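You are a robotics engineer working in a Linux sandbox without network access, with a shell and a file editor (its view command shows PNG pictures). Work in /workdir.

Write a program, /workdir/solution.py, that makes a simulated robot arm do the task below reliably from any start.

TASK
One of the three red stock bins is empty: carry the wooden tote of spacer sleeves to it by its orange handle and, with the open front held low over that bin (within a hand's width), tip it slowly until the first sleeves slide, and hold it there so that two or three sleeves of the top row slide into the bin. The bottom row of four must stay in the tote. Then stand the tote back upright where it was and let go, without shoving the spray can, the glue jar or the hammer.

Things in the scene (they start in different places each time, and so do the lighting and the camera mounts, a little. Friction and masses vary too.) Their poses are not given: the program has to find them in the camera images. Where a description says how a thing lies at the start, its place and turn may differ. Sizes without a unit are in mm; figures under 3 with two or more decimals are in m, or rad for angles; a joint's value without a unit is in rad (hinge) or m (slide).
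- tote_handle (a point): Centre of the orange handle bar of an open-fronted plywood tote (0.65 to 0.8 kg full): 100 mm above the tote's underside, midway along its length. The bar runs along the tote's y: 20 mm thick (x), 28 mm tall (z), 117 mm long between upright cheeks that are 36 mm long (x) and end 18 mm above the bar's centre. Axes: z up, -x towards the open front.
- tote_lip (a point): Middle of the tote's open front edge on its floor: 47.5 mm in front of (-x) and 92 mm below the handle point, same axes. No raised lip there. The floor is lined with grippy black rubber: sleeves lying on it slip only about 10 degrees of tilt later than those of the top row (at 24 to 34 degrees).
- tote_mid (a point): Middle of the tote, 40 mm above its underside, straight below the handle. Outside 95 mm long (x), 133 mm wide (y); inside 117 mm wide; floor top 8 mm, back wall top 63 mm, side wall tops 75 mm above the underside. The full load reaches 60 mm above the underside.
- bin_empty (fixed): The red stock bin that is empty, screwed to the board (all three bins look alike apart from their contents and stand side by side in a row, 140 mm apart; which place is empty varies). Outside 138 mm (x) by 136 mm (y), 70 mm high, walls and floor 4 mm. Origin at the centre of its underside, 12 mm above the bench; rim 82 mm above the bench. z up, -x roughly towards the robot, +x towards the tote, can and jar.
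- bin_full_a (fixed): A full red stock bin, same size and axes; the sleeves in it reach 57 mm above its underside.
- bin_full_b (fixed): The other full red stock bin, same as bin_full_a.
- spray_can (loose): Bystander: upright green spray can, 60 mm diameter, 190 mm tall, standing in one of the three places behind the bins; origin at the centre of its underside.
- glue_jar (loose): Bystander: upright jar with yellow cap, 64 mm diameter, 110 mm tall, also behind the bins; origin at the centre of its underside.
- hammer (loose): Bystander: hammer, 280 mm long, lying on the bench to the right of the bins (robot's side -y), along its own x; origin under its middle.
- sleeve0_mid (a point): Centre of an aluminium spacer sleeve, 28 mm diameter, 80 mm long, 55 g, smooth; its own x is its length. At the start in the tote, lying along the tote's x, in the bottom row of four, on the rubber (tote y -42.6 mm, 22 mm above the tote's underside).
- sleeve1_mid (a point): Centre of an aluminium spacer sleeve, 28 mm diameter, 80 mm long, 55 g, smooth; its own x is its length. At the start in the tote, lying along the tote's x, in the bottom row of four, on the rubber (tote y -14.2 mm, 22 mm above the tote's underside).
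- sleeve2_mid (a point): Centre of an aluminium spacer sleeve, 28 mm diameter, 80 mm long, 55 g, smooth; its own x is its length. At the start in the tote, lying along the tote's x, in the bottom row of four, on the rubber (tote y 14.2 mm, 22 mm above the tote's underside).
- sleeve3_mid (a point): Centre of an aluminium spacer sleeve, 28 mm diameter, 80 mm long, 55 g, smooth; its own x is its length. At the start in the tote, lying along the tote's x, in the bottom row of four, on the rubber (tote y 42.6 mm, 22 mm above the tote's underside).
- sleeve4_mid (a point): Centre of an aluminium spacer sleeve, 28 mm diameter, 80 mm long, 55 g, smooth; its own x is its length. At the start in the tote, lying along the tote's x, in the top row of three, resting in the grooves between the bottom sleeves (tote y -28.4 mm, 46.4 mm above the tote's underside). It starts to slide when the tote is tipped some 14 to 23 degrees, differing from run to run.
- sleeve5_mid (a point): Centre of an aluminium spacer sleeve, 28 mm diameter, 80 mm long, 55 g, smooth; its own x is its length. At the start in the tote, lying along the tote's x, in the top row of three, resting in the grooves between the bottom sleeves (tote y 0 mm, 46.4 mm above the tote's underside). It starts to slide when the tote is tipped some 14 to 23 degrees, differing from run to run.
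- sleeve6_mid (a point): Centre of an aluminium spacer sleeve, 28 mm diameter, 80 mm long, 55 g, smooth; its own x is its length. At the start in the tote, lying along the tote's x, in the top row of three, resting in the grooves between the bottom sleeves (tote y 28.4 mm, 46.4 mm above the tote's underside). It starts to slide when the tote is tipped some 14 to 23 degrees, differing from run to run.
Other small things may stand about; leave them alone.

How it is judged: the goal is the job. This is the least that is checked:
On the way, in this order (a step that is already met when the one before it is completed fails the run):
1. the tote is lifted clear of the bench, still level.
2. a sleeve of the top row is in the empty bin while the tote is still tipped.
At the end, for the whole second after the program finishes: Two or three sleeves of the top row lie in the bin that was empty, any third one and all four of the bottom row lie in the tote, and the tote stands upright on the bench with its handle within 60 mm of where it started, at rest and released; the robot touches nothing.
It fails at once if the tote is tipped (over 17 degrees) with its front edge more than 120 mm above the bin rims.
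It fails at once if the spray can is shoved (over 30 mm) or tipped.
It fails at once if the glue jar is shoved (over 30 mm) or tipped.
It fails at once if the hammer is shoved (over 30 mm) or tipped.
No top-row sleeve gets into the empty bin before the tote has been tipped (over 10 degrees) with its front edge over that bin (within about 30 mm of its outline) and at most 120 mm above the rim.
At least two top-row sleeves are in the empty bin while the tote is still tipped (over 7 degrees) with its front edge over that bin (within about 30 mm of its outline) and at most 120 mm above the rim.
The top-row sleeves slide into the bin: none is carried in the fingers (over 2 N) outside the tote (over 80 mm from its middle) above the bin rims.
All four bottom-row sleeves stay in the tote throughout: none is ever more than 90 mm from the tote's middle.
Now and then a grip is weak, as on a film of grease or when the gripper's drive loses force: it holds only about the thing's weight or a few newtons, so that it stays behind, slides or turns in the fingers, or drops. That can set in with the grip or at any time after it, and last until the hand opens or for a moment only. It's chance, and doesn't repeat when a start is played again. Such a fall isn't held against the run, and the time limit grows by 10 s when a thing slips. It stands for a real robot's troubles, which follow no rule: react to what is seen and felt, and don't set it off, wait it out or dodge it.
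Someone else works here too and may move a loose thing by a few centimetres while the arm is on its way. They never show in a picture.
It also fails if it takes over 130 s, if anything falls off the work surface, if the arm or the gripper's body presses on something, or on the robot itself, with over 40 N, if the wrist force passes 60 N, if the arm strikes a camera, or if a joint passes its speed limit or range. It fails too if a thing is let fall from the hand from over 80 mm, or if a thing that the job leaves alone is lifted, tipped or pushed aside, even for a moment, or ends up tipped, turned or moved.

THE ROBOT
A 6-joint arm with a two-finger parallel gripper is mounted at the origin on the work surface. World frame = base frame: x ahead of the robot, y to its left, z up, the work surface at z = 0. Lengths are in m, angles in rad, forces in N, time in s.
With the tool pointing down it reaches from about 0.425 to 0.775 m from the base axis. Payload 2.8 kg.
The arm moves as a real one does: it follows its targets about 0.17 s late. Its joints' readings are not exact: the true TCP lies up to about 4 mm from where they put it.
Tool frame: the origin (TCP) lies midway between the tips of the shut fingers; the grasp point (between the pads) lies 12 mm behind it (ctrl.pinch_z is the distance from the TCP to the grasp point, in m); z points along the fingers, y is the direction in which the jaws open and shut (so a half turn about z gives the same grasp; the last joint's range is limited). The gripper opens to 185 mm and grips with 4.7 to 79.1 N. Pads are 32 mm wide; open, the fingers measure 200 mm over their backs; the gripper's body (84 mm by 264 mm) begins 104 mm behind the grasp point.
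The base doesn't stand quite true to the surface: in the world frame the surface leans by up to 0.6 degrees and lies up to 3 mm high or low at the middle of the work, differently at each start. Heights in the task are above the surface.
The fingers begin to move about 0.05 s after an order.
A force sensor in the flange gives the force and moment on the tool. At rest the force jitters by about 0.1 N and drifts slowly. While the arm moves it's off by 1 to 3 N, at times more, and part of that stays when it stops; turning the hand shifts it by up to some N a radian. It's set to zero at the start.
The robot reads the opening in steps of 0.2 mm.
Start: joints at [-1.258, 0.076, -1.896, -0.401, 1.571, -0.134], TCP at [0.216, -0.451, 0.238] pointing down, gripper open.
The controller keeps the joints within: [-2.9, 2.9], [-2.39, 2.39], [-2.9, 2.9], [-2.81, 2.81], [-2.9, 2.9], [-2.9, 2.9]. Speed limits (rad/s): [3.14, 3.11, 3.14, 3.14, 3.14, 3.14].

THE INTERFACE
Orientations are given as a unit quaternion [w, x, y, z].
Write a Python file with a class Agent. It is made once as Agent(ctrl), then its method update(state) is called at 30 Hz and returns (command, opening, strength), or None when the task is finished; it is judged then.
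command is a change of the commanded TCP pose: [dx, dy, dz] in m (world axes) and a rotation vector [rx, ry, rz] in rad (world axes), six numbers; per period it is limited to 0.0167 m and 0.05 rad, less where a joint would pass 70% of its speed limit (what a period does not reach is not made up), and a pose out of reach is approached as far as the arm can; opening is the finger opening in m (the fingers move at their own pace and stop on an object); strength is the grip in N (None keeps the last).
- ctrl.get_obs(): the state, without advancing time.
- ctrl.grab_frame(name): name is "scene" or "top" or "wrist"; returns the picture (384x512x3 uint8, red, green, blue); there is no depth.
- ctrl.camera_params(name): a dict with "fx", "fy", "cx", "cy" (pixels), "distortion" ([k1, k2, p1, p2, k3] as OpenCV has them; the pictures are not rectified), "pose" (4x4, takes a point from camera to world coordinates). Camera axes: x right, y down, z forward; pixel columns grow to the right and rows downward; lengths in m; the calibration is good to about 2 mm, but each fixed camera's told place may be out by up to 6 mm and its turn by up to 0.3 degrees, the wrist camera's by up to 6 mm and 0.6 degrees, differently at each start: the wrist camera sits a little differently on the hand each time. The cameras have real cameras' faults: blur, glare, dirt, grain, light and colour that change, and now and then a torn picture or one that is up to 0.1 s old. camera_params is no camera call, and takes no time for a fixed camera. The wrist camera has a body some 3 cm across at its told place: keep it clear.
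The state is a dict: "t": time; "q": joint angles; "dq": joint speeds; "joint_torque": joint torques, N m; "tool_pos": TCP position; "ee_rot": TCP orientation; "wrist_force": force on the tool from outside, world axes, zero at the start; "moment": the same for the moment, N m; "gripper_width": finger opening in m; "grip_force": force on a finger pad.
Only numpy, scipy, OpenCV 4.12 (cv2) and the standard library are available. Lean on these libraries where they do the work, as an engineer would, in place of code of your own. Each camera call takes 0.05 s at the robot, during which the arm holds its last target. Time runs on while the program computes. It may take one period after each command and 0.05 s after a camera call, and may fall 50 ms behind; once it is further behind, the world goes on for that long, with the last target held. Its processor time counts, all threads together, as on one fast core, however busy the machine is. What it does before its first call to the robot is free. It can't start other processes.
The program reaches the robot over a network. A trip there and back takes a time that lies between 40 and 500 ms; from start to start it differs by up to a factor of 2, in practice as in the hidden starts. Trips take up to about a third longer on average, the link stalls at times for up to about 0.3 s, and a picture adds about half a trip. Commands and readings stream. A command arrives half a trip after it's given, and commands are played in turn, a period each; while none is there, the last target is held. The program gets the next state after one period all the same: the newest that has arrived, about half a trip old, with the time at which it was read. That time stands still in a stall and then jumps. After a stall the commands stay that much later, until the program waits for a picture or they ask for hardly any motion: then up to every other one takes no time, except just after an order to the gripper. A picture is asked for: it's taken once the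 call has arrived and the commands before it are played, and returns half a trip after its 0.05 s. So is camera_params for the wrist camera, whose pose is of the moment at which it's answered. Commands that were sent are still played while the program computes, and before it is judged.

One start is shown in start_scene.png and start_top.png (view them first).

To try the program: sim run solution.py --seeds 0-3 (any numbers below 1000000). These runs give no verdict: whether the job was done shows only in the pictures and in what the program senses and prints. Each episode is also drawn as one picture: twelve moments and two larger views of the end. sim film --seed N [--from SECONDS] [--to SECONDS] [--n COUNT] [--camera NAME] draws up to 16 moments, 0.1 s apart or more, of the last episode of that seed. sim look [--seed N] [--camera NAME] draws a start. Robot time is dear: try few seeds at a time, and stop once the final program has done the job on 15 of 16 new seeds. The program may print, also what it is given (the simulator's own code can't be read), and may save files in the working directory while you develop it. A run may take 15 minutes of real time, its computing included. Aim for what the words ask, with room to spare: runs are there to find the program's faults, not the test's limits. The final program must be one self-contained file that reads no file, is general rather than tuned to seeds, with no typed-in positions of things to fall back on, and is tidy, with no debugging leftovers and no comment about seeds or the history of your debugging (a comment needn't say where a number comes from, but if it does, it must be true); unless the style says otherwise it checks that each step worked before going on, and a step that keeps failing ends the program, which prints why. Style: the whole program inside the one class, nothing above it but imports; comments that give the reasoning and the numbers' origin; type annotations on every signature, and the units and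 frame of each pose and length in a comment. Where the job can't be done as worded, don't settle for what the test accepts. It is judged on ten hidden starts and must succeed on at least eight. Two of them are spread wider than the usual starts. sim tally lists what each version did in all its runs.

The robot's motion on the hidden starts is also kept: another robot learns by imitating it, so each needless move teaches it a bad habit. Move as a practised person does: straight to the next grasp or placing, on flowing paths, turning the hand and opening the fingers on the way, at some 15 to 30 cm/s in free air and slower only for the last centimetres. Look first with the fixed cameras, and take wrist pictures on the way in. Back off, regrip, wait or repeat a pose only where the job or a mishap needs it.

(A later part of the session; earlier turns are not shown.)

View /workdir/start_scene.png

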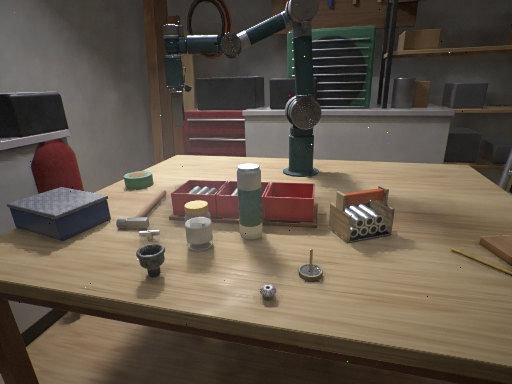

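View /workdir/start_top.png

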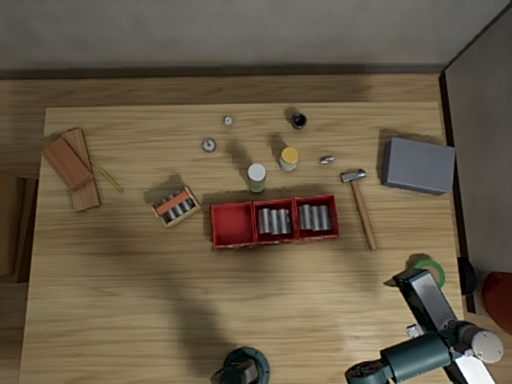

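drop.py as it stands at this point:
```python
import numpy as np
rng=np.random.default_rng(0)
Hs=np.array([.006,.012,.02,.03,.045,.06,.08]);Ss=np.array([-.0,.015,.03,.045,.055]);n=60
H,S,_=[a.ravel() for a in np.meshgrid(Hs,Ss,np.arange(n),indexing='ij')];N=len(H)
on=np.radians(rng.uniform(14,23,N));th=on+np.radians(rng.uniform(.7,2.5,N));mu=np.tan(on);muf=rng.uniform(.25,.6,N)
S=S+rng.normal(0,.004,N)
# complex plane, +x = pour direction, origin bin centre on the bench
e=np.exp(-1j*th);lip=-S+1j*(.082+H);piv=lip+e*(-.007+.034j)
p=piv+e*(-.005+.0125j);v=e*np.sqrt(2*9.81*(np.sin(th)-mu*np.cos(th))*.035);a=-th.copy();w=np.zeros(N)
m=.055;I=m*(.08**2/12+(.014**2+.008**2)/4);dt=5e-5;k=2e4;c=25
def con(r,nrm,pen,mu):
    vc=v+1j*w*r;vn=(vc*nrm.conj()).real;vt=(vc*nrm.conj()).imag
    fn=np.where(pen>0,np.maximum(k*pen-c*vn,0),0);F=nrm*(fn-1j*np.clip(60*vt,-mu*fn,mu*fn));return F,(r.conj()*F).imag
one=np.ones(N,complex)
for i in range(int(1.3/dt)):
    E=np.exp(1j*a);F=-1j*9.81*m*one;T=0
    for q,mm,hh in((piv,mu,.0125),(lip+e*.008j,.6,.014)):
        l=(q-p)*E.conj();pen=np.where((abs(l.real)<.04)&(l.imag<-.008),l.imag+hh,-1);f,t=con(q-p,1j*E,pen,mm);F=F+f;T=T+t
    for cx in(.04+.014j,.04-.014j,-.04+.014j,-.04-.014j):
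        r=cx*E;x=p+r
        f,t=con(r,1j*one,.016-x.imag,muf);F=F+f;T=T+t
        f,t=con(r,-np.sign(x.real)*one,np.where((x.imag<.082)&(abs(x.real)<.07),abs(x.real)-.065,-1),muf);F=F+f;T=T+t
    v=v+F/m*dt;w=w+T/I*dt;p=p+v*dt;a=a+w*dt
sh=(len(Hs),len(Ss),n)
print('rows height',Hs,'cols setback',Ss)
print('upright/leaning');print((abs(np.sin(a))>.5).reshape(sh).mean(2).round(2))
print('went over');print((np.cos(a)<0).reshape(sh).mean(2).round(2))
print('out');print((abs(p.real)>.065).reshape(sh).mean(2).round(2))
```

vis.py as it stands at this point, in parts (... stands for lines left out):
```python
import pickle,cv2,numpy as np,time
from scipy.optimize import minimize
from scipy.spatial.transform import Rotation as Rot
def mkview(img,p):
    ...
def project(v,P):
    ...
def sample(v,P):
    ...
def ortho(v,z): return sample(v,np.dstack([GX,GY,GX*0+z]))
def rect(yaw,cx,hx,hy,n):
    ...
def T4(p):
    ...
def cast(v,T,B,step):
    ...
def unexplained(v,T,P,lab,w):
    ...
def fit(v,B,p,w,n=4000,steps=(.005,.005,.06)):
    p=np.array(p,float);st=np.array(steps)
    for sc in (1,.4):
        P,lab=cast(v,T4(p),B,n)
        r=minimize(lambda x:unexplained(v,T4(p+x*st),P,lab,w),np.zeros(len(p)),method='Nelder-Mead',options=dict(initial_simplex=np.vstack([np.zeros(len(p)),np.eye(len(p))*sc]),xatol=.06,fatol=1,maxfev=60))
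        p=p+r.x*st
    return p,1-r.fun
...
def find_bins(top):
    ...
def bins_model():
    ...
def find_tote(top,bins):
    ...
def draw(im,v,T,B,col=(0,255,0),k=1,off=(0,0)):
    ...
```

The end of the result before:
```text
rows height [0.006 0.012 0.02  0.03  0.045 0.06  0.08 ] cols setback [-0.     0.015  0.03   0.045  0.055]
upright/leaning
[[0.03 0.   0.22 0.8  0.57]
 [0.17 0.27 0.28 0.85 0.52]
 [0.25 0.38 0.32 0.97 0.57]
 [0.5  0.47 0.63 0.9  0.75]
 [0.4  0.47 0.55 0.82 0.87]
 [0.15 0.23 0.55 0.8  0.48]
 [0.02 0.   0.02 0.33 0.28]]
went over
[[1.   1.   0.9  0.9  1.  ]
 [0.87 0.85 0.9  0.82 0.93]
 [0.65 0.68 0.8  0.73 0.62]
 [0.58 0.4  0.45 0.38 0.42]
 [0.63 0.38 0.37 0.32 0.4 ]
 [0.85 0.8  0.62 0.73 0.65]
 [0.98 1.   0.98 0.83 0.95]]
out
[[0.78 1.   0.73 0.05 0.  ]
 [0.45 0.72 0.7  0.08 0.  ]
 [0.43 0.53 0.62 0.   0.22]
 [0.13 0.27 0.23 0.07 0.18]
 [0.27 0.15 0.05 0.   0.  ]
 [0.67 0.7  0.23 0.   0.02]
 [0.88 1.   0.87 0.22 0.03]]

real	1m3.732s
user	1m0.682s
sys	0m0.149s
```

```bash
cd /workdir; python3 - <<'E'
s=open('drop.py').read()
s=s.replace("Ss=np.array([-.0,.015,.03,.045,.055])","Ss=np.array([.015,.025,.035,.045,.055,.065])").replace("[.006,.012,.02,.03,.045,.06,.08]","[.006,.012,.02,.03,.045,.06]")
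s=s.replace("p=piv+e*(-.005+.0125j)","p=piv+e*(.0125j)").replace("rng.uniform(.25,.6,N)","rng.uniform(MU,MU+.2,N)").replace("import numpy as np","import numpy as np,sys;MU=float(sys.argv[1])")
s=s.replace("    v=v+F/m","""    for q in(.065+.082j,-.065+.082j):
        l=(q-p)*E.conj();pen=np.where(abs(l.real)<.039,.014-abs(l.imag),-1);f,t=con(q-p,-np.sign(l.imag)*1j*E,pen,muf);F=F+f;T=T+t
    v=v+F/m""")
open('drop.py','w').write(s)
E
for m in .1 .3 .6; do python3 drop.py $m > drop$m.txt & done; wait; cat drop.*.txt
```

```text
rows height [0.006 0.012 0.02  0.03  0.045 0.06 ] cols setback [0.015 0.025 0.035 0.045 0.055 0.065]
upright/leaning
[[0.95 0.92 0.72 0.3  0.17 0.22]
 [0.8  0.88 0.73 0.33 0.37 0.17]
 [0.82 0.68 0.72 0.58 0.48 0.47]
 [0.58 0.68 0.68 0.77 0.68 0.67]
 [0.73 0.7  0.4  0.48 0.38 0.5 ]
 [0.97 0.95 0.83 0.33 0.27 0.35]]
went over
[[0.3  0.67 0.82 0.85 0.92 0.88]
 [0.47 0.55 0.72 0.77 0.82 0.92]
 [0.37 0.42 0.52 0.43 0.48 0.58]
 [0.38 0.38 0.5  0.53 0.43 0.47]
 [0.43 0.58 0.48 0.47 0.5  0.5 ]
 [0.43 0.7  0.77 0.7  0.78 0.77]]
out
[[0. 0. 0. 0. 0. 0.]
 [0. 0. 0. 0. 0. 0.]
 [0. 0. 0. 0. 0. 0.]
 [0. 0. 0. 0. 0. 0.]
 [0. 0. 0. 0. 0. 0.]
 [0. 0. 0. 0. 0. 0.]]
rows height [0.006 0.012 0.02  0.03  0.045 0.06 ] cols setback [0.015 0.025 0.035 0.045 0.055 0.065]
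upright/leaning
[[0.93 0.95 0.98 0.87 0.48 0.27]
 [0.93 0.97 0.95 0.93 0.45 0.2 ]
 [0.87 0.87 0.97 1.   0.8  0.57]
 [0.75 0.78 0.93 0.97 0.93 0.88]
 [0.93 0.9  0.85 0.8  0.6  0.68]
 [0.97 0.93 0.93 0.7  0.38 0.4 ]]
went over
[[0.4  0.75 0.85 0.95 0.93 0.9 ]
 [0.58 0.7  0.68 0.72 0.82 0.92]
 [0.52 0.4  0.62 0.58 0.53 0.62]
 [0.38 0.48 0.5  0.47 0.48 0.45]
 [0.55 0.63 0.63 0.57 0.63 0.62]
 [0.6  0.68 0.75 0.78 0.83 0.75]]
out
[[0. 0. 0. 0. 0. 0.]
 [0. 0. 0. 0. 0. 0.]
 [0. 0. 0. 0. 0. 0.]
 [0. 0. 0. 0. 0. 0.]
 [0. 0. 0. 0. 0. 0.]
 [0. 0. 0. 0. 0. 0.]]
rows height [0.006 0.012 0.02  0.03  0.045 0.06 ] cols setback [0.015 0.025 0.035 0.045 0.055 0.065]
upright/leaning
[[0.9  0.98 1.   0.98 0.82 0.42]
 [0.9  1.   1.   0.98 0.77 0.35]
 [0.87 0.92 1.   1.   0.97 0.62]
 [0.75 0.82 0.97 1.   1.   0.93]
 [0.93 0.92 1.   0.93 0.65 0.68]
 [0.95 0.93 0.98 0.95 0.53 0.4 ]]
went over
[[0.52 0.77 0.85 0.92 0.93 0.88]
 [0.5  0.58 0.77 0.75 0.83 0.95]
 [0.43 0.5  0.63 0.48 0.55 0.63]
 [0.4  0.47 0.58 0.38 0.47 0.4 ]
 [0.55 0.63 0.6  0.58 0.6  0.58]
 [0.62 0.7  0.78 0.8  0.82 0.73]]
out
[[0. 0. 0. 0. 0. 0.]
 [0. 0. 0. 0. 0. 0.]
 [0. 0. 0. 0. 0. 0.]
 [0. 0. 0. 0. 0. 0.]
 [0. 0. 0. 0. 0. 0.]
 [0. 0. 0. 0. 0. 0.]]
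```

```bash
cd /workdir; cat > solution.py <<'E'
from collections.abc import Callable, Generator
from itertools import product
from typing import Any

import cv2
import numpy as np
from scipy.ndimage import convolve1d
from scipy.optimize import minimize
from scipy.spatial.transform import Rotation


class Agent:
    """Pours the top row of sleeves from the tote into the empty bin and puts the tote back.

    Units are m, rad, N and s, and the frame is the world's, unless a comment says otherwise.
    A pose is [x, y, z, yaw, pitch, roll] (intrinsic Z-Y-X angles) of one of these frames:
      hand: origin between the pads, x along the jaws' travel, z up the fingers;
      tote: origin at the handle's centre, y along the bar, z up; it is turned like the hand
            that holds it, so the back wall may be on either side (self.back, +1 for +x);
      bins: origin on the bench under the middle bin, y along the row, z up.
    The job is one generator that yields a command per period.
    """

    Command = tuple[np.ndarray, float, float]  # TCP step (world), opening, strength
    Steps = Generator[Command, None, Any]
    View = dict[str, Any]  # camera parameters and the picture's features
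    Legs = list[tuple[np.ndarray, float]]  # hand poses, each with the speed towards it (m/s)

    class Failure(Exception):
        """A step cannot be done: the program ends and prints the reason."""

    RATE = 30  # periods per second
    TRIES = 4  # for any one step

    # Sizes from the task's description.
    HANDLE_Z = 0.100  # handle above the tote's underside
    TOTE_HALF = (0.0475, 0.0665)  # tote frame, x and y
    BAR = 0.020  # handle's thickness between the jaws
    RIM_Z = 0.082  # above the bench
    BIN_PITCH = 0.140
    BODY = (0.132, 0.042, 0.104)  # gripper's body, hand frame: half x, half y, underside's z
    SLEEVE_WEIGHT = 0.54
    # Radius, height, and the coloured band's lower and upper height (judged from pictures).
    BYSTANDERS = {"can": (0.030, 0.190, 0.040, 0.130), "jar": (0.032, 0.110, 0.094, 0.110)}

    # The arm's links, fitted to logged joint angles and TCP poses.
    SHOULDER_Z, ARM_SPAN, WRIST_LINK, WRIST_OFFSET, TOOL_LENGTH = 0.264, 0.641, 0.212, 0.067, 0.280
    TOOL_IN_HAND = np.array([[0.0, 1, 0], [1, 0, 0], [0, 0, -1]])  # columns: the tool's axes

    # Heights of the hand above the bench.
    TRAVEL_Z = 0.245  # fingertips 43 mm over the can
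    HOVER = 0.065  # over the handle: fingertips 35 mm over the cheeks, whole tote in view
    GRASP_Z = 0.102  # pads cover 24 mm of the bar; the body stays 16 mm over the can
    # Heights of the tote's underside: over the bins, also over the jar, also over the can.
    CARRY_Z = (0.117, 0.135, 0.215)
    CLEARANCE = 0.040  # wanted sideways; half of it upwards

    FAST, LIFT, SLOW = 0.26, 0.17, 0.05  # m/s: free air, up and down, last centimetres
    TURN_RATE, LEAN_RATE = 1.0, 0.35  # rad/s
    OPENING = 0.065  # 22 mm of play on either side of the bar
    FIRM, LIGHT = 50.0, 13.0  # the light grip lets the bar slide rather than force the wrist

    # The front edge is held just inside the bin's near wall and just over the rim: that
    # leaves the sleeves, which land nose first, the most room to fall flat.
    POUR_SETBACK, POUR_GAP = 0.055, 0.011
    TILT_START = np.radians(10.5)  # nothing slides under 14 degrees
    TILT_RATE = np.radians(2.0)  # per second: about 4 degrees of overshoot, of the 10 allowed
    TILT_MAX = np.radians(26.5)  # the top row goes by 23 degrees; feeling it takes some more
    TILT_SAFE = np.radians(23.0)  # the bottom row never goes under 24 degrees
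    SLIDE_MOMENT = 0.055  # N m; logged: 0.015 of noise, 0.15 when the top row has gone

    # Models for the cameras: rows of [material, x0, x1, y0, y1, z0, z1], typed in mm.
    BENCH, ORANGE, PLYWOOD, RUBBER, METAL, RED = range(6)
    MM = np.array([1] + 6 * [0.001])
    TOTE = MM * np.array([  # tote frame, back wall at +x
        [BENCH, -70, 70, -90, 90, -101, -100],
        [ORANGE, -10, 10, -58.5, 58.5, -14, 14],
        [PLYWOOD, -47.5, 47.5, 58.5, 66.5, -100, -25],
        [PLYWOOD, -47.5, 47.5, -66.5, -58.5, -100, -25],
        [PLYWOOD, -18, 18, 58.5, 66.5, -25, 18],
        [PLYWOOD, -18, 18, -66.5, -58.5, -25, 18],
        [PLYWOOD, 39.5, 47.5, -58.5, 58.5, -100, -37],
        [RUBBER, -47.5, 39.5, -58.5, 58.5, -100, -92],
        [METAL, -41, 39.5, -56, 56, -92, -70],
        [METAL, -41, 39.5, -40, 40, -70, -46]])
    BINS = MM * np.array([  # bins frame; each bin's contents get a material of their own
        [BENCH, -105, 105, -245, 245, -1, 0],
        [RED, -69, 69, -208, 208, 12, 16],
        [RED, -69, -65, -208, 208, 12, 82],
        [RED, 65, 69, -208, 208, 12, 82],
        [RED, -69, 69, -208, -204, 12, 82],
        [RED, -69, 69, -76, -64, 12, 82],
        [RED, -69, 69, 64, 76, 12, 82],
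        [RED, -69, 69, 204, 208, 12, 82],
        [RED + 1, -42, 42, -192, -88, 16, 55],
        [RED + 2, -42, 42, -52, 52, 16, 55],
        [RED + 3, -42, 42, 88, 192, 16, 55]])
    # Colours as weights on a view's features (red - green, green - blue, brightness, visible).
    WARMTH = np.array([1, 0.6, 0, 0], np.float32)
    REDNESS = np.array([1, -0.7, 0, 0], np.float32)
    GREENNESS = np.array([-1, 0, 0, 0], np.float32)
    YELLOWNESS = np.array([-0.5, 1, 0, 0], np.float32)
    CELL = 0.003  # of the search maps: about one pixel of the top camera
    REACH = (0.27, 0.84, -0.50, 0.50)  # x0, x1, y0, y1 searched at the start

    def __init__(self, ctrl: Any) -> None:
        self.ctrl = ctrl
        self.steps = self._job()
        self.state: dict[str, Any] = {}
        self.hand = np.zeros(6)  # commanded pose
        self.velocity = np.zeros(6)  # its change in the last period
        self.opening, self.strength = self.OPENING, self.FIRM
        self.wrist_camera: dict[str, Any] = {}  # its "pose" is in the hand frame
        self.bins = np.zeros(6)  # pose
        self.empty = 0  # the empty bin's place in the row: -1, 0 or 1
        self.bystanders: dict[str, np.ndarray] = {}  # x, y
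        self.scene_bias: dict[str, np.ndarray] = {}  # x, y: scene camera alone less both
        self.obstacles: list[tuple[np.ndarray, float, float]] = []  # x and y, radius, height
        self.tote = np.zeros(6)  # pose when last seen standing
        self.home: np.ndarray | None = None  # pose from which the tote was first taken
        self.back = 1
        self.back_votes = 0.0  # evidence so far for the back wall being at +x
        self.held = np.zeros(3)  # handle's centre in the hand frame
        self.trace: list[tuple[float, float]] = []  # tilt, and moment (N m) over the level one
        self.level_moment = np.zeros(3)  # N m
        self.tipped = self.poured = False

    def update(self, state: dict[str, Any]) -> Command | None:
        self.state = state
        try:
            return next(self.steps, None)
        except self.Failure as failure:
            print(f"Stopped: {failure}")
            return None

    # ------------------------------------------------------------------ the job

    def _job(self) -> Steps:
        """Pick, pour, put back; after a slip, pick again and go on with what is left."""
        self.hand = self._sensed_hand()
        self._survey()
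        yield from self._approach()
        for _ in range(self.TRIES):
            yield from self._grasp()
            trouble = "" if self.poured else (yield from self._deliver())
            if trouble != "lost":
                trouble = (yield from self._put_back()) or trouble
            if trouble:
                print(f"Grip {trouble} at {self.state['t']:.1f} s: looking for the tote.")
            yield from self._let_go(dropped=trouble == "lost")
            if self.poured and self._is_home():
                print("Done: sleeves poured, tote back in its place.")
                return
        raise self.Failure("the tote keeps slipping")

    def _survey(self) -> None:
        """Find everything with the fixed cameras, and learn the wrist camera's mount."""
        self.wrist_camera = dict(self.ctrl.camera_params("wrist"))
        self.wrist_camera["pose"] = np.linalg.inv(self._matrix(self.hand)) @ self.wrist_camera["pose"]
        for _ in range(self.TRIES):
            top, scene = self._look("top"), self._look("scene")
            missing = self._find_bins(top) or self._find_bystanders(top, scene) or self._find_tote(top, scene)
            if not missing:
                return
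        raise self.Failure(f"cannot make out {missing}")

    def _approach(self) -> Steps:
        """Cross over everything, turning the hand, and curve down to just over the handle."""
        hover = self.tote + [0, 0, self.HOVER, 0, 0, 0]
        yield from self._follow(self._route(self.hand, [(self._at(hover, self.TRAVEL_Z), self.FAST), (hover, self.LIFT)]))
        yield from self._sight_tote(loose=False)

    def _grasp(self) -> Steps:
        """Come down astride the bar and grip it; check the width and the force."""
        for _ in range(self.TRIES):
            if self.home is None or self._is_on_bench():
                # The bench's nominal height and the wrist camera's are about equally good.
                lift = self.GRASP_Z - self.HANDLE_Z + np.clip((self.HANDLE_Z - self.tote[2]) / 2, -0.002, 0.003)
            else:
                lift = 0.0
            grasp = self._shifted(self.tote, [0, 0, lift])
            legs = [(self._shifted(grasp, [0, 0, 0.045]), self.LIFT / 2),
                    (self._shifted(grasp, [0, 0, 0.012]), self.LIFT / 2), (grasp, self.SLOW)]
            yield from self._follow(self._route(self.hand, legs, blend=0.4))
            self.opening, self.strength = 0.0, self.FIRM
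            yield from self._wait(0.15)
            self._track_bystanders()  # the fingers close meanwhile
            yield from self._wait(1.0, self._is_gripping)
            if self._is_gripping():
                self.held = np.array([0, 0, -lift])
                if self.home is None:
                    self.home = self.tote.copy()
                    self.bins[2] = self.tote[2] - self.HANDLE_Z
                return
            print(f"No firm grip (width {self.state['gripper_width']:.3f} m, {self.state['grip_force']:.0f} N): again.")
            yield from self._let_go(dropped=False)
        raise self.Failure("cannot get a firm grip on the handle")

    def _deliver(self) -> Steps:
        """Carry the tote to the empty bin and pour. Returns the trouble with the grip, if any."""
        for _ in range(2):
            # Along the row the tote stays over the bins; across it is the dearer way out.
            along = self.bins[3] - np.pi / 2
            plans = [(self._plan(self._pour_pose(along + turn, 0.0, self.CARRY_Z[0] - self.RIM_Z)), abs(turn))
                     for turn in (0.0, -np.pi / 2, np.pi / 2)]
            (_, legs), _ = min(plans, key=self._plan_cost)
            trouble = yield from self._follow(self._route(self.hand, legs), self._grip_trouble)
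            if trouble:
                return trouble
            yield from self._wait(0.1)
            view = self._look("wrist")
            if trouble := self._grip_trouble() or self._check_hold(view):
                return trouble
            # Over the red bin the back wall stands out best: the last word on which side is open.
            back = self.back
            self._vote_on_back(view, self._held_pose(), 3.0)
            if back == self.back:
                self._refine_bins(view)
                return (yield from self._pour(self._covered(view)))
        raise self.Failure("cannot tell the tote's open front from its back")

    def _pour(self, covered_before: float) -> Steps:
        """Tip slowly until the sleeves are felt to slide, hold, and check that they arrived.

        covered_before: share of the bin's floor that did not look red beforehand.
        """
        yaw = self.hand[3]
        # After an interrupted pour the top row may be gone already and give no signal.
        repeated, self.tipped = self.tipped, True
        limit = self.TILT_SAFE if repeated else self.TILT_MAX
        self.level_moment = np.array(self.state["moment"])
        self.trace = []
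        tilt, guard, topped_up = self.TILT_START, self._pour_guard, False
        for _ in range(self.TRIES):
            legs = [(self._pour_pose(yaw, tilt, self.POUR_GAP), self.SLOW)]
            for angle in np.linspace(tilt, limit, 5)[1:]:
                pose = self._pour_pose(yaw, angle, self.POUR_GAP)
                speed = np.linalg.norm(pose[:3] - legs[-1][0][:3]) / ((limit - tilt) / 4 / self.TILT_RATE)
                legs.append((pose, speed))
            event = yield from self._follow(self._route(self.hand, legs), guard)
            if event in ("", "slide"):
                event = yield from self._wait(0.5, self._grip_trouble)
            if event:
                return event
            self._track_bystanders()  # the last sleeves leave meanwhile
            view = self._look("wrist")
            gone = self._sleeves_gone()
            covered = self._covered(view)
            arrived = covered > (0.0 if repeated else covered_before) + 0.04
            tilt = abs(self.hand[4])
            print(f"Held at {np.degrees(tilt):.1f} degrees: about {gone:.1f} sleeves lighter, "
                  f"{covered:.0%} of the bin's floor covered.")
            if arrived and (gone > 2.3 or topped_up or repeated) or gone > 2.6:
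                self.poured = True
                self._check_hold(view)
                return ""
            if arrived or gone > 1.5:  # one may be lagging: 2 degrees more is still safe
                limit, guard, topped_up = tilt + np.radians(2.0), self._grip_trouble, True
            elif tilt > limit - np.radians(0.5):
                if limit >= self.TILT_MAX + np.radians(3.0):
                    break
                limit = tilt + np.radians(3.0)
        yield from self._put_back()
        yield from self._let_go(dropped=False)
        raise self.Failure("no sleeves were seen to reach the bin")

    def _put_back(self) -> Steps:
        """Level the tote, carry it home and lower it until the bench takes its weight."""
        down = self._shifted(np.r_[self.home[:4], 0, 0], -self.held - [0, 0, 0.001])
        _, legs = self._plan(down + [0, 0, 0.015, 0, 0, 0])
        path = self._route(self.hand, legs + [(down, self.SLOW)])
        landing = max(np.flatnonzero(path[:, 2] > down[2] + 0.035), default=0)
        if (yield from self._follow(path[:landing], self._lost)):
            return "lost"
        self.strength = self.LIGHT
        forces = []
        for pose in path[landing:]:
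            forces.append(self.state["wrist_force"][2])
            yield self._step(pose)
        # The readings come late, so these were taken in the air. The tote weighs 4.7 N or more.
        borne = np.median(forces) + 3.0
        for period in range(2 * self.RATE):
            if self.state["wrist_force"][2] > borne and self._sensed_hand()[2] < down[2] + 0.004:
                return ""
            if self._lost():
                return "lost"
            creep = 0.008 / self.RATE if period > 0.6 * self.RATE else 0.0
            yield self._step(self.hand - [0, 0, creep, 0, 0, 0])
        return ""  # 11 mm lower than expected and no weight on the hand: the picture will tell

    def _let_go(self, dropped: bool) -> Steps:
        """Open, rise to where the wrist camera sees the whole tote, and find it."""
        self.opening = self.OPENING
        if dropped:
            # self.tote is where the handle was when it left the fingers.
            legs = [(self._at(self.hand, max(self.hand[2], self.tote[2] + 0.04, self.HANDLE_Z + self.HOVER)), self.LIFT)]
            legs.append((np.r_[self.tote[:2], legs[0][0][2], self.tote[3], 0, 0], self.LIFT))
        else:
            self.tote = self._held_pose() if self.home is not None else self.tote
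            yield from self._wait(0.25)  # the pads leave the bar within 0.15 s
            legs = [(self._shifted(self.hand, [0, 0, self.HOVER]), self.LIFT)]
        yield from self._follow(self._route(self.hand, legs, blend=0.4))
        yield from self._sight_tote(loose=dropped)

    def _sight_tote(self, loose: bool) -> Steps:
        """Find the tote with the wrist camera; if it is not where expected, look again from above it.

        loose: it has fallen, so it may lean or rest on the bins.
        """
        for _ in range(self.TRIES):
            yield from self._wait(0.1)
            view = self._look("wrist")
            pose, quality = self._tote_in_wrist_view(view, loose)
            print(f"DBG sight {pose.round(4)} q {quality:.2f} d {(pose - self.tote).round(4)}")
            if quality < 0.45:
                continue
            moved = np.linalg.norm(pose[:2] - self.tote[:2]) > 0.02 or abs(pose[3] - self.tote[3]) > 0.2
            self.tote = pose
            if not moved:
                self._vote_on_back(view, pose, 1.0)
                return
            hover = np.r_[pose[:2], pose[2] + self.HOVER, pose[3], 0, 0]
            legs = [(self._at(hover, max(self.hand[2], hover[2])), self.LIFT), (hover, self.LIFT)]
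            yield from self._follow(self._route(self.hand, legs, blend=0.4))
        raise self.Failure("the tote is not to be seen standing under the hand")

    # ------------------------------------------------------------------ checks by feel

    def _is_gripping(self) -> bool:
        return abs(self.state["gripper_width"] - self.BAR) < 0.004 and self.state["grip_force"] > 0.6 * self.FIRM

    def _lost(self) -> str:
        """'lost' once the jaws have shut on nothing; notes where that happened."""
        if self.state["gripper_width"] > 0.6 * self.BAR:
            return ""
        self.tote = self._shifted(self._sensed_hand(), [0, 0, -0.026])
        return "lost"

    def _grip_trouble(self) -> str:
        return self._lost() or ("" if self._is_gripping() else "weak")

    def _tipping_load(self) -> tuple[float, float]:
        """Sensed tilt, and how much the moment about the bar (N m) has grown since the tote was level."""
        hand = self._sensed_hand()
        axis = self.back * self._matrix(hand)[:3, 1]
        return -self.back * hand[4], float((self.state["moment"] - self.level_moment) @ axis)

    def _moment_shortfall(self, tilt: float, moment: float) -> float:
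        """By how much the moment (N m) is under that of the full tote at this tilt.

        With nothing moving in the tote the moment grows as sin(tilt); the factor is taken from
        readings at least a degree back. Sliding or leaving, sleeves make it fall short.
        """
        past = np.array(self.trace).reshape(-1, 2)
        past = past[(past[:, 0] > self.TILT_START - np.radians(1.5)) & (past[:, 0] < tilt - np.radians(1.0))]
        if len(past) < 10:
            return 0.0
        return float(np.median(past[:, 1] / np.sin(past[:, 0])) * np.sin(tilt) - moment)

    def _pour_guard(self) -> str:
        """Trouble with the grip, or 'slide' when the sleeves are on their way."""
        self.trace.append(self._tipping_load())
        tilt, moment = np.mean(self.trace[-5:], axis=0)
        slide = tilt > np.radians(13.0) and self._moment_shortfall(tilt, moment) > self.SLIDE_MOMENT
        return self._grip_trouble() or ("slide" if slide else "")

    def _sleeves_gone(self) -> float:
        """Rough count from the moment at the flange; the top row lies 54 mm under the handle."""
        tilt, moment = self._tipping_load()
        lever = (self.TOOL_LENGTH - self.ctrl.pinch_z + 0.054) * np.sin(tilt)
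        return self._moment_shortfall(tilt, moment) / (self.SLEEVE_WEIGHT * lever)

    def _is_on_bench(self) -> bool:
        return abs(self.tote[2] - self.home[2]) < 0.012 and np.abs(self.tote[4:]).max() < 0.12

    def _is_home(self) -> bool:
        return self._is_on_bench() and np.linalg.norm(self.tote[:2] - self.home[:2]) < 0.02

    # ------------------------------------------------------------------ poses and motion

    @staticmethod
    def _matrix(pose: np.ndarray) -> np.ndarray:
        """4x4 transform from the pose's frame to the world."""
        matrix = np.eye(4)
        matrix[:3, :3] = Rotation.from_euler("ZYX", pose[3:]).as_matrix()
        matrix[:3, 3] = pose[:3]
        return matrix

    def _placed(self, pose: np.ndarray, points: Any) -> np.ndarray:
        """Points in the pose's frame, taken to the world."""
        return np.asarray(points) @ self._matrix(pose)[:3, :3].T + pose[:3]

    def _shifted(self, pose: np.ndarray, offset: Any) -> np.ndarray:
        """The pose moved by an offset in its own frame."""
        return np.r_[self._placed(pose, offset), pose[3:]]

    @staticmethod
    def _at(pose: np.ndarray, z: float) -> np.ndarray:
        """The pose levelled and put at world height z."""
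        return np.r_[pose[:2], z, pose[3], 0, 0]

    @staticmethod
    def _grid(*axes: Any) -> np.ndarray:
        """All points with coordinates from the given lists, one per row."""
        return np.array(list(product(*axes)), float)

    @staticmethod
    def _nearest(angle: float, target: float, period: float) -> float:
        """The angle, give or take whole periods, that is closest to target."""
        return angle - period * round((angle - target) / period)

    def _sensed_hand(self) -> np.ndarray:
        """The hand's pose by the joints' readings."""
        axes = Rotation.from_quat(self.state["ee_rot"], scalar_first=True).as_matrix() @ self.TOOL_IN_HAND.T
        yaw, pitch, roll = Rotation.from_matrix(axes).as_euler("ZYX")
        position = self.state["tool_pos"] + self.ctrl.pinch_z * axes[:, 2]
        return np.r_[position, self._nearest(yaw, self._neutral_yaw(position), 2 * np.pi), pitch, roll]

    def _held_pose(self) -> np.ndarray:
        return self._shifted(self._sensed_hand(), self.held)

    def _neutral_yaw(self, position: np.ndarray) -> Any:
        """The hand's yaw at which the last joint is in the middle of its range."""
        x, y = position[..., 0], position[..., 1]
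        return np.arctan2(y, x) - np.arcsin(self.WRIST_OFFSET / np.hypot(x, y)) - np.pi / 2

    def _pour_pose(self, yaw: float, tilt: float, gap: float) -> np.ndarray:
        """Hand pose with the tote tipped and its lower front edge `gap` over the empty bin's rim."""
        centre = self._placed(self.bins, [0, self.empty * self.BIN_PITCH, self.RIM_Z + gap])
        edge = centre + self.back * self.POUR_SETBACK * np.array([np.cos(yaw), np.sin(yaw), 0])
        edge_in_hand = self.held + [-self.back * self.TOTE_HALF[0], 0, -self.HANDLE_Z]
        return self._shifted(np.r_[edge, yaw, -self.back * tilt, 0], -edge_in_hand)

    def _route(self, start: np.ndarray, legs: Legs, blend: float = 0.6) -> np.ndarray:
        """Hand poses, one per period, along straight legs whose corners are rounded over `blend` s.

        At 0.6 s the acceleration stays under 0.9 m/s^2; the top row slides at 2.4 or more.
        """
        poses, times = [start], [0.0]
        for pose, speed in legs:
            change = np.abs(pose - poses[-1])
            times.append(times[-1] + 1e-6 + max(np.linalg.norm(change[:3]) / speed, change[3] / self.TURN_RATE,
                                                change[4:].max() / self.LEAN_RATE))
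            poses.append(pose)
        half = round(blend * self.RATE / 2)
        ticks = np.arange(1 - half, np.ceil(times[-1] * self.RATE) + half) / self.RATE
        straight = np.stack([np.interp(ticks, times, column) for column in np.transpose(poses)], axis=1)
        window = np.hanning(2 * half + 1)
        return convolve1d(straight, window / window.sum(), axis=0, mode="nearest")

    def _plan(self, goal: np.ndarray) -> tuple[float, Legs]:
        """The cheapest way to carry the tote to a hand pose, and its cost in seconds.

        Candidates go up, across at one of the carrying heights, straight or bowed, turning
        early, evenly or late, and down.
        """
        chord = goal[:2] - self.hand[:2]
        if np.linalg.norm(chord) < 0.01:
            return 0.0, [(goal, self.LIFT)]
        sideways = np.array([-chord[1], chord[0]]) / np.linalg.norm(chord)
        best: tuple[float, Agent.Legs] = (np.inf, [])
        for height, bow, turned in product(self.CARRY_Z, (0, 0.04, -0.04, 0.09, -0.09, 0.15, -0.15), (0.5, 0, 1)):
            z = self.bins[2] + height + self.HANDLE_Z - self.held[2]
            if not self._is_on_bench() and abs(self.hand[2] - self.tote[2]) < 0.01:
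                z = max(z, self.hand[2] + 0.05)  # picked up from on top of something
            via = np.r_[self.hand[:2] + chord / 2 + bow * sideways, z, self.hand[3] + turned * (goal[3] - self.hand[3]), 0, 0]
            legs = [(self._at(self.hand, max(z, self.hand[2])), self.LIFT), (via, self.FAST),
                    (self._at(goal, z), self.FAST), (goal, self.LIFT)]
            path = self._route(self.hand, legs)
            cost = len(path) / self.RATE + 2 * abs(bow) + 0.1 * abs(turned - 0.5)
            if cost < best[0]:
                cost += self._risk(path[::3])
            if cost < best[0]:
                best = (cost, legs)
        return best

    @staticmethod
    def _plan_cost(option: tuple[tuple[float, Legs], float]) -> float:
        """A plan's seconds plus one for each radian by which it pours across the row."""
        return option[0][0] + option[1]

    def _risk(self, path: np.ndarray) -> float:
        """Cost in seconds of passing close to things, or to the arm's limits, along hand poses."""
        (length, width), (body_x, body_y, body_z) = self.TOTE_HALF, self.BODY
        tote = self.held + self._grid(np.linspace(-length, length, 4), np.linspace(-width, width, 5), [-self.HANDLE_Z])
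        body = self._grid(np.linspace(-body_x, body_x, 8), [-body_y, 0, body_y], [body_z])
        axes = Rotation.from_euler("ZYX", path[:, 3:]).as_matrix()
        points = np.vstack([tote, body]) @ axes.transpose(0, 2, 1) + path[:, None, :3]
        height = points[..., 2] - self.bins[2]
        in_bins = np.abs((points - self.bins[:3]) @ self._matrix(self.bins)[:3, :2])
        gaps = [np.maximum((in_bins - self.BINS[1, [2, 4]]).max(axis=-1), 2 * (height - self.RIM_Z)) + 0.02]
        for centre, radius, top in self.obstacles:
            gaps.append(np.maximum(np.linalg.norm(points[..., :2] - centre, axis=-1) - radius, 2 * (height - top)))
        crowding = np.maximum(1 - np.min(gaps, axis=2) / self.CLEARANCE, 0)
        radius = np.hypot(path[:, 0], path[:, 1])
        stretch = np.hypot(radius - self.WRIST_LINK, path[:, 2] + self.TOOL_LENGTH - self.SHOULDER_Z) / self.ARM_SPAN
        twist = np.abs(path[:, 3] - self._neutral_yaw(path))  # the joint ends at 2.9
        return float(np.sum(crowding ** 2 + 5 * crowding ** 4) + 20 * max(0.40 - radius.min(), 0)
                     + 100 * max(stretch.max() - 0.97, 0) + 100 * max(twist.max() - 2.6, 0))

    def _step(self, pose: np.ndarray) -> Command:
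        """The command that takes the hand to a pose in one period."""
        old, new = self._matrix(self.hand), self._matrix(pose)
        shift = (new - old)[:3] @ [0, 0, -self.ctrl.pinch_z, 1]
        turn = Rotation.from_matrix(new[:3, :3] @ old[:3, :3].T).as_rotvec()
        self.velocity, self.hand = pose - self.hand, pose.copy()
        return np.r_[shift, turn], self.opening, self.strength

    def _follow(self, path: np.ndarray, guard: Callable[[], Any] | None = None) -> Steps:
        """Run along hand poses; if the guard reports something, brake in 0.2 s and return it."""
        for pose in path:
            if guard and (event := guard()):
                velocity = self.velocity
                for share in np.linspace(1, 0, 7)[1:]:
                    yield self._step(self.hand + share * velocity)
                return event
            yield self._step(pose)
        return ""

    def _wait(self, seconds: float, until: Callable[[], Any] | None = None) -> Steps:
        """Hold still; if `until` reports something, return it at once."""
        for _ in range(round(seconds * self.RATE)):
            if until and (event := until()):
                return event
            yield self._step(self.hand)
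        return ""

    # ------------------------------------------------------------------ pictures

    def _look(self, name: str) -> View:
        """Take a picture and turn it into features that depend little on the light."""
        picture = self.ctrl.grab_frame(name)
        self.state = self.ctrl.get_obs()  # read at about the moment of the picture
        red, green, blue = cv2.split(cv2.GaussianBlur(picture.astype(np.float32), (0, 0), 0.7))
        total = red + green + blue + 60  # the offset keeps dark pixels' grain from looking coloured
        features = cv2.merge([(red - green) / total, (green - blue) / total, 0.1 * np.log(total), np.ones_like(total)])
        if name != "wrist":
            return dict(self.ctrl.camera_params(name), features=features)
        hand = self._sensed_hand()
        view = dict(self.wrist_camera, pose=self._matrix(hand) @ self.wrist_camera["pose"], features=features)
        features[262:, :, 3] = 0  # the gripper's body; its edge was seen at rows 270 to 305
        for side in (-1, 1):
            jaw = side * (self.state["gripper_width"] / 2 + np.array([0.001, 0.014]))
            self._hide(view, self._placed(hand, self._grid(jaw, [-0.02, 0.02], [-0.014, 0.09])))
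        return view

    @staticmethod
    def _project(view: View, points: np.ndarray) -> np.ndarray:
        """Pixels of world points. Radial distortion only: the rest is under a quarter pixel."""
        local = (points - view["pose"][:3, 3]) @ view["pose"][:3, :3]
        x, y = local[..., 0] / local[..., 2], local[..., 1] / local[..., 2]
        k1, k2, _, _, k3 = view["distortion"]
        r2 = np.minimum(x * x + y * y, 1.5)
        scale = 1 + r2 * (k1 + r2 * (k2 + r2 * k3))
        return np.stack([view["fx"] * x * scale + view["cx"], view["fy"] * y * scale + view["cy"]], -1).astype(np.float32)

    def _sample(self, view: View, points: np.ndarray) -> np.ndarray:
        """The view's features at world points; zero outside the picture."""
        pixels = self._project(view, points).reshape(-1, points.shape[-2], 2)
        return cv2.remap(view["features"], pixels, None, cv2.INTER_LINEAR).reshape(*points.shape[:-1], 4)

    def _hide(self, view: View, corners: np.ndarray) -> None:
        """Mark what a convex body with these world corners covers as not visible."""
        visible = view["features"][..., 3].copy()
        cv2.fillConvexPoly(visible, cv2.convexHull(self._project(view, corners).round().astype(np.int32)), 0.0)
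        view["features"][..., 3] = visible

    def _plane(self, area: Any, z: float, cell: float) -> np.ndarray:
        """A map of world points at height z over the area [x0, x1, y0, y1]."""
        x, y = np.meshgrid(np.arange(area[0], area[1], cell), np.arange(area[2], area[3], cell), indexing="ij")
        return np.dstack([x, y, np.full_like(x, z)])

    def _mean_over(self, values: np.ndarray, yaw: float, x: float, half_x: float, half_y: float) -> np.ndarray:
        """A map's mean over a rectangle that is turned by yaw and set off by x along its own x."""
        cells = int(np.hypot(abs(x) + half_x, half_y) / self.CELL) + 1
        u, v = self.CELL * np.mgrid[-cells:cells + 1, -cells:cells + 1]
        across, along = u * np.cos(yaw) + v * np.sin(yaw) - x, v * np.cos(yaw) - u * np.sin(yaw)
        kernel = np.clip(np.minimum(half_x - np.abs(across), half_y - np.abs(along)) / self.CELL + 0.5, 0, 1)
        return cv2.filter2D(values, -1, (kernel / kernel.sum()).astype(np.float32), borderType=cv2.BORDER_CONSTANT)

    def _cast(self, view: View, pose: np.ndarray, boxes: np.ndarray) -> tuple[np.ndarray, np.ndarray, np.ndarray]:
        """Shoot 4000 camera rays at a model: the points hit (its frame), materials, faces' axes.

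        The material is -1 where a ray misses. A mirrored model gets the same rays.
        """
        low, high = boxes[:, 1::2], boxes[:, 2::2]
        camera = np.linalg.inv(self._matrix(pose)) @ view["pose"]
        corners = (self._grid(*zip(low.min(axis=0), high.max(axis=0))) - camera[:3, 3]) @ camera[:3, :3]
        slopes = np.clip(corners[:, :2] / corners[:, 2:], -1, 1)
        spread = np.outer(np.arange(4000), [0.7548776662, 0.5698402910]) % 1  # R2 sequence: even, no grid
        rays = np.c_[slopes.min(axis=0) + spread * np.ptp(slopes, axis=0), np.ones(4000)] @ camera[:3, :3].T
        near, far = ((side - camera[:3, 3]).T[:, :, None] / rays.T[:, None] for side in (low, high))
        entries = np.minimum(near, far)
        depth = entries.max(axis=0)
        depth[depth > np.maximum(near, far).min(axis=0)] = np.inf
        box, depth = depth.argmin(axis=0), depth.min(axis=0)
        hit = np.isfinite(depth)
        points = camera[:3, 3] + rays * np.where(hit, depth, 1)[:, None]
        return points, np.where(hit, boxes[box, 0], -1).astype(int), entries[:, box, np.arange(4000)].argmax(axis=0)

    def _fit(self, view: View, boxes: np.ndarray, pose: np.ndarray, free: list[int],
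             brightness: float = 0.4) -> tuple[np.ndarray, float]:
        """Adjust the `free` entries of a model's pose until its faces are most even in colour.

        No colour is assumed. Also returns the share of the colour variance that is explained.
        """
        steps = np.array([0.004, 0.004, 0.006, 0.04, 0.08, 0.08])[free]
        weights = np.array([1, 1, brightness], np.float32)

        def moved(change: np.ndarray) -> np.ndarray:
            result = pose.copy()
            result[free] += change * steps
            return result

        def unexplained(change: np.ndarray) -> float:
            colours = self._sample(view, self._placed(moved(change), points))[:, :3] * weights
            colours -= colours.mean(axis=0)
            between = sum(np.sum(np.bincount(faces, channel) ** 2 / counts) for channel in colours.T)
            return 1 - between / (np.sum(colours ** 2) + 1e-9)

        for size in (1.0, 0.4):  # the second round sees the faces from the better pose
            points, materials, axes = self._cast(view, pose, boxes)
            seen = (materials >= 0) & (self._sample(view, self._placed(pose, points))[:, 3] > 0.99)
            if seen.sum() < 300:
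                return pose, 0.0
            points, faces = points[seen], (3 * materials + axes)[seen]
            counts = np.maximum(np.bincount(faces), 1)
            simplex = size * np.eye(len(free) + 1, len(free), -1)
            result = minimize(unexplained, simplex[0], method="Nelder-Mead",
                              options={"initial_simplex": simplex, "xatol": 0.06, "fatol": 1, "maxfev": 25 * len(free)})
            pose = moved(result.x)
        return pose, 1 - result.fun

    # ------------------------------------------------------------------ the bins

    def _find_bins(self, top: View) -> str:
        """Locate the red row and the bin whose floor is red too. Returns what is unclear, if anything."""
        points = self._plane(self.REACH, self.RIM_Z, self.CELL)
        red = self._sample(top, points) @ self.REDNESS
        red = np.clip(red - np.median(red), 0, np.percentile(red, 96) - np.median(red))
        yaws = np.radians(np.arange(-30, 31, 6))
        scores = np.array([self._mean_over(red, yaw, 0, *self.BINS[1, [2, 4]]) for yaw in yaws])
        turn, row, column = np.unravel_index(scores.argmax(), scores.shape)
        guess = np.r_[points[row, column, :2], 0, yaws[turn], 0, 0]
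        self.bins, quality = self._fit(top, self.BINS, guess, [0, 1, 3], brightness=0.0)
        middle = self._grid(np.linspace(-0.03, 0.03, 9), np.linspace(-0.035, 0.035, 9), [0.045])
        reds = np.array([self._sample(top, self._placed(self.bins, middle + [0, place * self.BIN_PITCH, 0]))[:, 0].mean()
                         for place in (-1, 0, 1)])
        self.empty = int(reds.argmax()) - 1
        print(f"DBG bins {self.bins.round(3)} q {quality:.2f} {reds.round(2)}")
        return "" if quality > 0.35 and reds.max() - np.median(reds) > 0.04 else "the empty bin"

    def _refine_bins(self, view: View) -> None:
        """Place the bins in the picture that also placed the tote, so that its errors cancel."""
        self._hide_tote(view)
        pose, quality = self._fit(view, self.BINS, self.bins, [0, 1, 3], brightness=0.0)
        target = [0, self.empty * self.BIN_PITCH, 0]
        change = self._placed(pose, target) - self._placed(self.bins, target)
        print(f"DBG refine {change.round(4)} {pose[3] - self.bins[3]:.3f} q {quality:.2f}")
        if quality > 0.4 and np.linalg.norm(change) < 0.025:  # more than both cameras can be out
            self.bins = pose

    def _hide_tote(self, view: View) -> None:
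        """Mask the held tote, with 4 mm to spare."""
        self._hide(view, self._placed(self._held_pose(), self._grid([-0.052, 0.052], [-0.071, 0.071], [-0.1, -0.02])))

    def _covered(self, view: View) -> float:
        """Share of the empty bin's visible floor that is not red, in a wrist view with the tote held."""
        self._hide_tote(view)
        span = np.linspace(-0.055, 0.055, 30)
        floor = self._grid(span, span + self.empty * self.BIN_PITCH, [0.04])
        features = self._sample(view, self._placed(self.bins, floor))
        red = features[features[:, 3] > 0.99, 0]
        return float(np.mean(red < 0.5 * np.percentile(red, 80))) if len(red) else 0.0

    # ------------------------------------------------------------------ the can and the jar

    def _band_score(self, view: View, name: str, feet: np.ndarray) -> np.ndarray:
        """For each place (world points on the bench): how well a bystander's coloured band fits there."""
        radius, _, low, high = self.BYSTANDERS[name]
        colour = self.GREENNESS if name == "can" else self.YELLOWNESS
        towards = (view["pose"][:3, 3] - feet) * [1, 1, 0]
        towards /= np.linalg.norm(towards, axis=-1, keepdims=True)
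        beside = np.cross(towards, [0, 0, 1])

        def mean_colour(spots: list[tuple[float, float, float]]) -> np.ndarray:
            """Spots are (radii towards the camera, radii to the side, height)."""
            return np.mean([self._sample(view, feet + radius * (a * towards + b * beside) + [0, 0, z]) @ colour
                            for a, b, z in spots], axis=0)

        middle = (low + high) / 2
        inside = mean_colour([(1, 0, low + 0.006), (1, 0, high - 0.006), (0.6, 0.8, middle), (0.6, -0.8, middle)])
        outside = mean_colour([(1, 0, low - 0.007), (1 if name == "can" else -1, 0, high + 0.007),
                               (0, 1.25, middle), (0, -1.25, middle)])
        return inside - outside

    def _lid_score(self, top: View, name: str, feet: np.ndarray) -> np.ndarray:
        """The same for the round lid from above: the can's is greyer than the bench, the jar's yellower."""
        radius, height, _, _ = self.BYSTANDERS[name]
        colour = -self.WARMTH if name == "can" else self.YELLOWNESS
        values = self._sample(top, feet + [0, 0, height]) @ colour
        distance = np.hypot(*np.mgrid[-12:13, -12:13]) * (feet[1, 0, 0] - feet[0, 0, 0])
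        disc, ring = distance < radius, (distance > radius) & (distance < radius + 0.012)
        return cv2.filter2D(values, -1, (disc / disc.sum() - ring / ring.sum()).astype(np.float32))

    def _find_bystanders(self, top: View, scene: View) -> str:
        """Locate the can and the jar behind the bins. Returns what is unclear, if anything."""
        x, y = self.bins[:2]
        feet = self._plane([x + 0.07, x + 0.36, y - 0.40, y + 0.40], 0.0, 0.005)
        self.obstacles = []
        for name, (radius, height, _, _) in self.BYSTANDERS.items():
            # The scene camera is surest of what it is, the top camera of where.
            band = cv2.dilate(self._band_score(scene, name, feet), np.ones((5, 3)))
            score = band + self._lid_score(top, name, feet)
            place = feet.reshape(-1, 3)[score.argmax(), :2]
            print(f"DBG {name} {place.round(3)} {score.max():.3f} band {band.ravel()[score.argmax()]:.3f}")
            if score.max() < 0.04:
                return f"the {name}"
            self.bystanders[name] = place
            self.scene_bias[name] = self._bystander_in_scene(scene, name, 0.03)[0] - place
            self.obstacles.append((place, radius, height))
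        return ""

    def _bystander_in_scene(self, scene: View, name: str, reach: float) -> tuple[np.ndarray, float]:
        """Best x, y within `reach` of the last known place by the scene camera alone, and its score."""
        x, y = self.bystanders[name]
        feet = self._plane([x - reach, x + reach, y - reach, y + reach], 0.0, self.CELL)
        score = cv2.GaussianBlur(self._band_score(scene, name, feet), (0, 0), 1.5)
        return feet.reshape(-1, 3)[score.argmax(), :2], float(score.max())

    def _track_bystanders(self) -> None:
        """Someone may have moved one. Its old place stays an obstacle, in case the picture misleads."""
        scene = self._look("scene")
        for name, (radius, height, _, _) in self.BYSTANDERS.items():
            place, score = self._bystander_in_scene(scene, name, 0.08)
            place = place - self.scene_bias[name]
            print(f"DBG track {name} {(place - self.bystanders[name]).round(3)} {score:.3f}")
            if score > 0.04 and np.linalg.norm(place - self.bystanders[name]) > 0.015:
                self.bystanders[name] = place
                self.obstacles.append((place, radius, height))

    # ------------------------------------------------------------------ the tote

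    def _tote_model(self, back: int) -> np.ndarray:
        """The tote's boxes with the back wall at +x (back = 1) or at -x."""
        boxes = self.TOTE.copy()
        boxes[:, 1:3] = np.sort(back * boxes[:, 1:3], axis=1)
        return boxes

    def _spot_handle(self, view: View, area: Any, z: float, yaws: np.ndarray, off_bins: bool) -> np.ndarray:
        """Rough pose of an orange strip at height z that has grey sleeves on both sides."""
        points = self._plane(area, z + 0.008, self.CELL)
        features = self._sample(view, points)
        warmth = features @ self.WARMTH * features[..., 3]
        scores = np.array([self._mean_over(warmth, yaw, 0, 0.009, 0.056)
                           - np.maximum(*(self._mean_over(warmth, yaw, x, 0.008, 0.045) for x in (-0.023, 0.023)))
                           for yaw in yaws])
        if off_bins:  # the red wall between two full bins would pass for a handle
            in_bins = np.abs((points - self.bins[:3]) @ self._matrix(self.bins)[:3, :2])
            scores[:, np.all(in_bins < self.BINS[1, [2, 4]] + 0.02, axis=-1)] = -1
        turn, row, column = np.unravel_index(scores.argmax(), scores.shape)
        return np.r_[points[row, column, :2], z, yaws[turn], 0, 0]

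    def _fit_either_way(self, view: View, pose: np.ndarray, free: list[int]) -> tuple[np.ndarray, float]:
        """Fit the tote without favouring either side for the back wall."""
        (first, quality), (second, other) = (self._fit(view, self._tote_model(back), pose, free) for back in (1, -1))
        return (first + second) / 2, max(quality, other)

    def _find_tote(self, top: View, scene: View) -> str:
        """Locate the tote and its open side. Returns what is unclear, if anything."""
        area = [self.bins[0] - 0.05, *self.REACH[1:]]
        guess = self._spot_handle(top, area, self.HANDLE_Z, np.radians(np.arange(0, 180, 12)), off_bins=True)
        # Of the two grasps, half a turn apart, take the one that leaves the last joint more room.
        guess[3] = self._nearest(guess[3], self._neutral_yaw(guess), np.pi)
        self.tote, quality = self._fit_either_way(top, guess, [0, 1, 3])
        print(f"DBG tote {self.tote.round(3)} q {quality:.2f}")
        if quality < 0.4:
            return "the tote"
        for centre, radius, height in self.obstacles:
            if np.linalg.norm(centre - scene["pose"][:2, 3]) < np.linalg.norm(self.tote[:2] - scene["pose"][:2, 3]):
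                self._hide(scene, self._grid(*(value + [-radius, radius] for value in centre[:, None]), [0, height]))
        self._vote_on_back(top, self.tote, 1.0)
        self._vote_on_back(scene, self._fit_either_way(scene, self.tote, [0, 1])[0], 1.0)
        return ""

    def _vote_on_back(self, view: View, pose: np.ndarray, weight: float) -> None:
        """Update self.back from the spots that show wood one way round and none the other way."""
        points, plus, _ = self._cast(view, pose, self._tote_model(1))
        _, minus, _ = self._cast(view, pose, self._tote_model(-1))
        features = self._sample(view, self._placed(pose, points))
        seen = (features[:, 3] > 0.99) & (plus >= 0) & (minus >= 0)
        agreed = [seen & (plus == material) & (minus == material) for material in (self.PLYWOOD, self.METAL)]
        if min(spots.sum() for spots in agreed) < 20:
            return
        wood, metal = (np.median(features[spots, :2], axis=0) for spots in agreed)
        likeness = np.clip(0.5 - np.linalg.norm(features[:, :2] - wood, axis=1) / np.linalg.norm(wood - metal), -0.5, 0.5)
        # On the bench, what shows where no back wall is in the way is wood as well.
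        woods = [self.PLYWOOD] if pose[2] > self.HANDLE_Z + self.RIM_Z else [self.PLYWOOD, self.BENCH]
        side = np.isin(plus, woods).astype(float) - np.isin(minus, woods)
        vote = weight * np.sum((side * likeness)[seen])
        print(f"DBG vote {vote:.1f}")
        self.back_votes += vote
        self.back = 1 if self.back_votes >= 0 else -1

    def _tote_in_wrist_view(self, view: View, loose: bool) -> tuple[np.ndarray, float]:
        """Pose and fit quality of the tote near its last known place."""
        x, y, _, yaw = self.tote[:4]
        area = [x - 0.15, x + 0.15, y - 0.15, y + 0.15]
        yaws = yaw + np.radians(np.arange(-60, 61, 10))
        # A fallen tote may have come to rest on the bins, or partly in one.
        heights = [self.HANDLE_Z, self.HANDLE_Z + 0.045, self.HANDLE_Z + self.RIM_Z] if loose else [self.tote[2]]
        model = self._tote_model(self.back)
        best = (self.tote, 0.0)
        for z in heights:
            pose, quality = self._fit(view, model, self._spot_handle(view, area, z, yaws, z < 0.12), [0, 1, 2, 3])
            if loose:
                pose, quality = self._fit(view, model, pose, [0, 1, 2, 3, 4, 5])
            if quality > best[1]:
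                best = (pose, quality)
        return best

    def _check_hold(self, view: View) -> str:
        """See where the tote hangs in the fingers; 'slipping' if it has slid down."""
        hand = self._sensed_hand()
        pose, quality = self._fit(view, self._tote_model(self.back)[1:], self._shifted(hand, self.held), [0, 1, 2])
        change = (pose[:3] - hand[:3]) @ self._matrix(hand)[:3, :3] - self.held
        print(f"DBG hold {change.round(4)} q {quality:.2f}")
        if quality < 0.45 or change[2] > -0.007:  # less is within the fit's scatter
            return ""
        self.held[1:] += change[1:]
        return "slipping"
E
cat > off.py <<'E'
import pickle,numpy as np,time,sys,cv2,io,contextlib
from solution import Agent
class C:
    pinch_z=.0115
    def __init__(s,d):s.d=d
    def grab_frame(s,n):return s.d[n]
    def camera_params(s,n):return s.d[n+'_p']
    def get_obs(s):return s.d['st']
O=[]
for s in range(28):
    d=pickle.load(open(f'd/{s}.pkl','rb'));a=Agent(C(d));a.state=d['st'];a.hand=a._sensed_hand();t=time.process_time()
    b=io.StringIO()
    with contextlib.redirect_stdout(b):a._survey()
    print(s,' '.join(b.getvalue().replace('DBG','|').split()),'front %d'%(np.degrees(a.tote[3]+(a.back>0)*np.pi)%360),'%.2fs'%(time.process_time()-t),[np.round(v,3).tolist() for v in a.scene_bias.values()])
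    v=a._look('top');im=d['top'][...,::-1].copy();im=cv2.resize(im,None,fx=2,fy=2,interpolation=cv2.INTER_CUBIC)
    px=lambda P:np.int32((a._project(v,np.array(P))*2+.5).round())
    for c,r,h in a.obstacles:cv2.polylines(im,[px([[c[0]+r*np.cos(t),c[1]+r*np.sin(t),h] for t in np.arange(0,6.3,.3)])],True,(255,0,0))
    cv2.arrowedLine(im,*px([a.tote[:3],a._placed(a.tote,[-.08*a.back,0,0])]),(0,255,0))
    O.append(im[240:460,340:720])
cv2.imwrite('m.png',np.vstack([np.hstack(O[i:i+5]+[O[0]*0]*(5-len(O[i:i+5]))) for i in range(0,28,5)]))
E
OMP_NUM_THREADS=1 OPENBLAS_NUM_THREADS=1 python3 off.py
```

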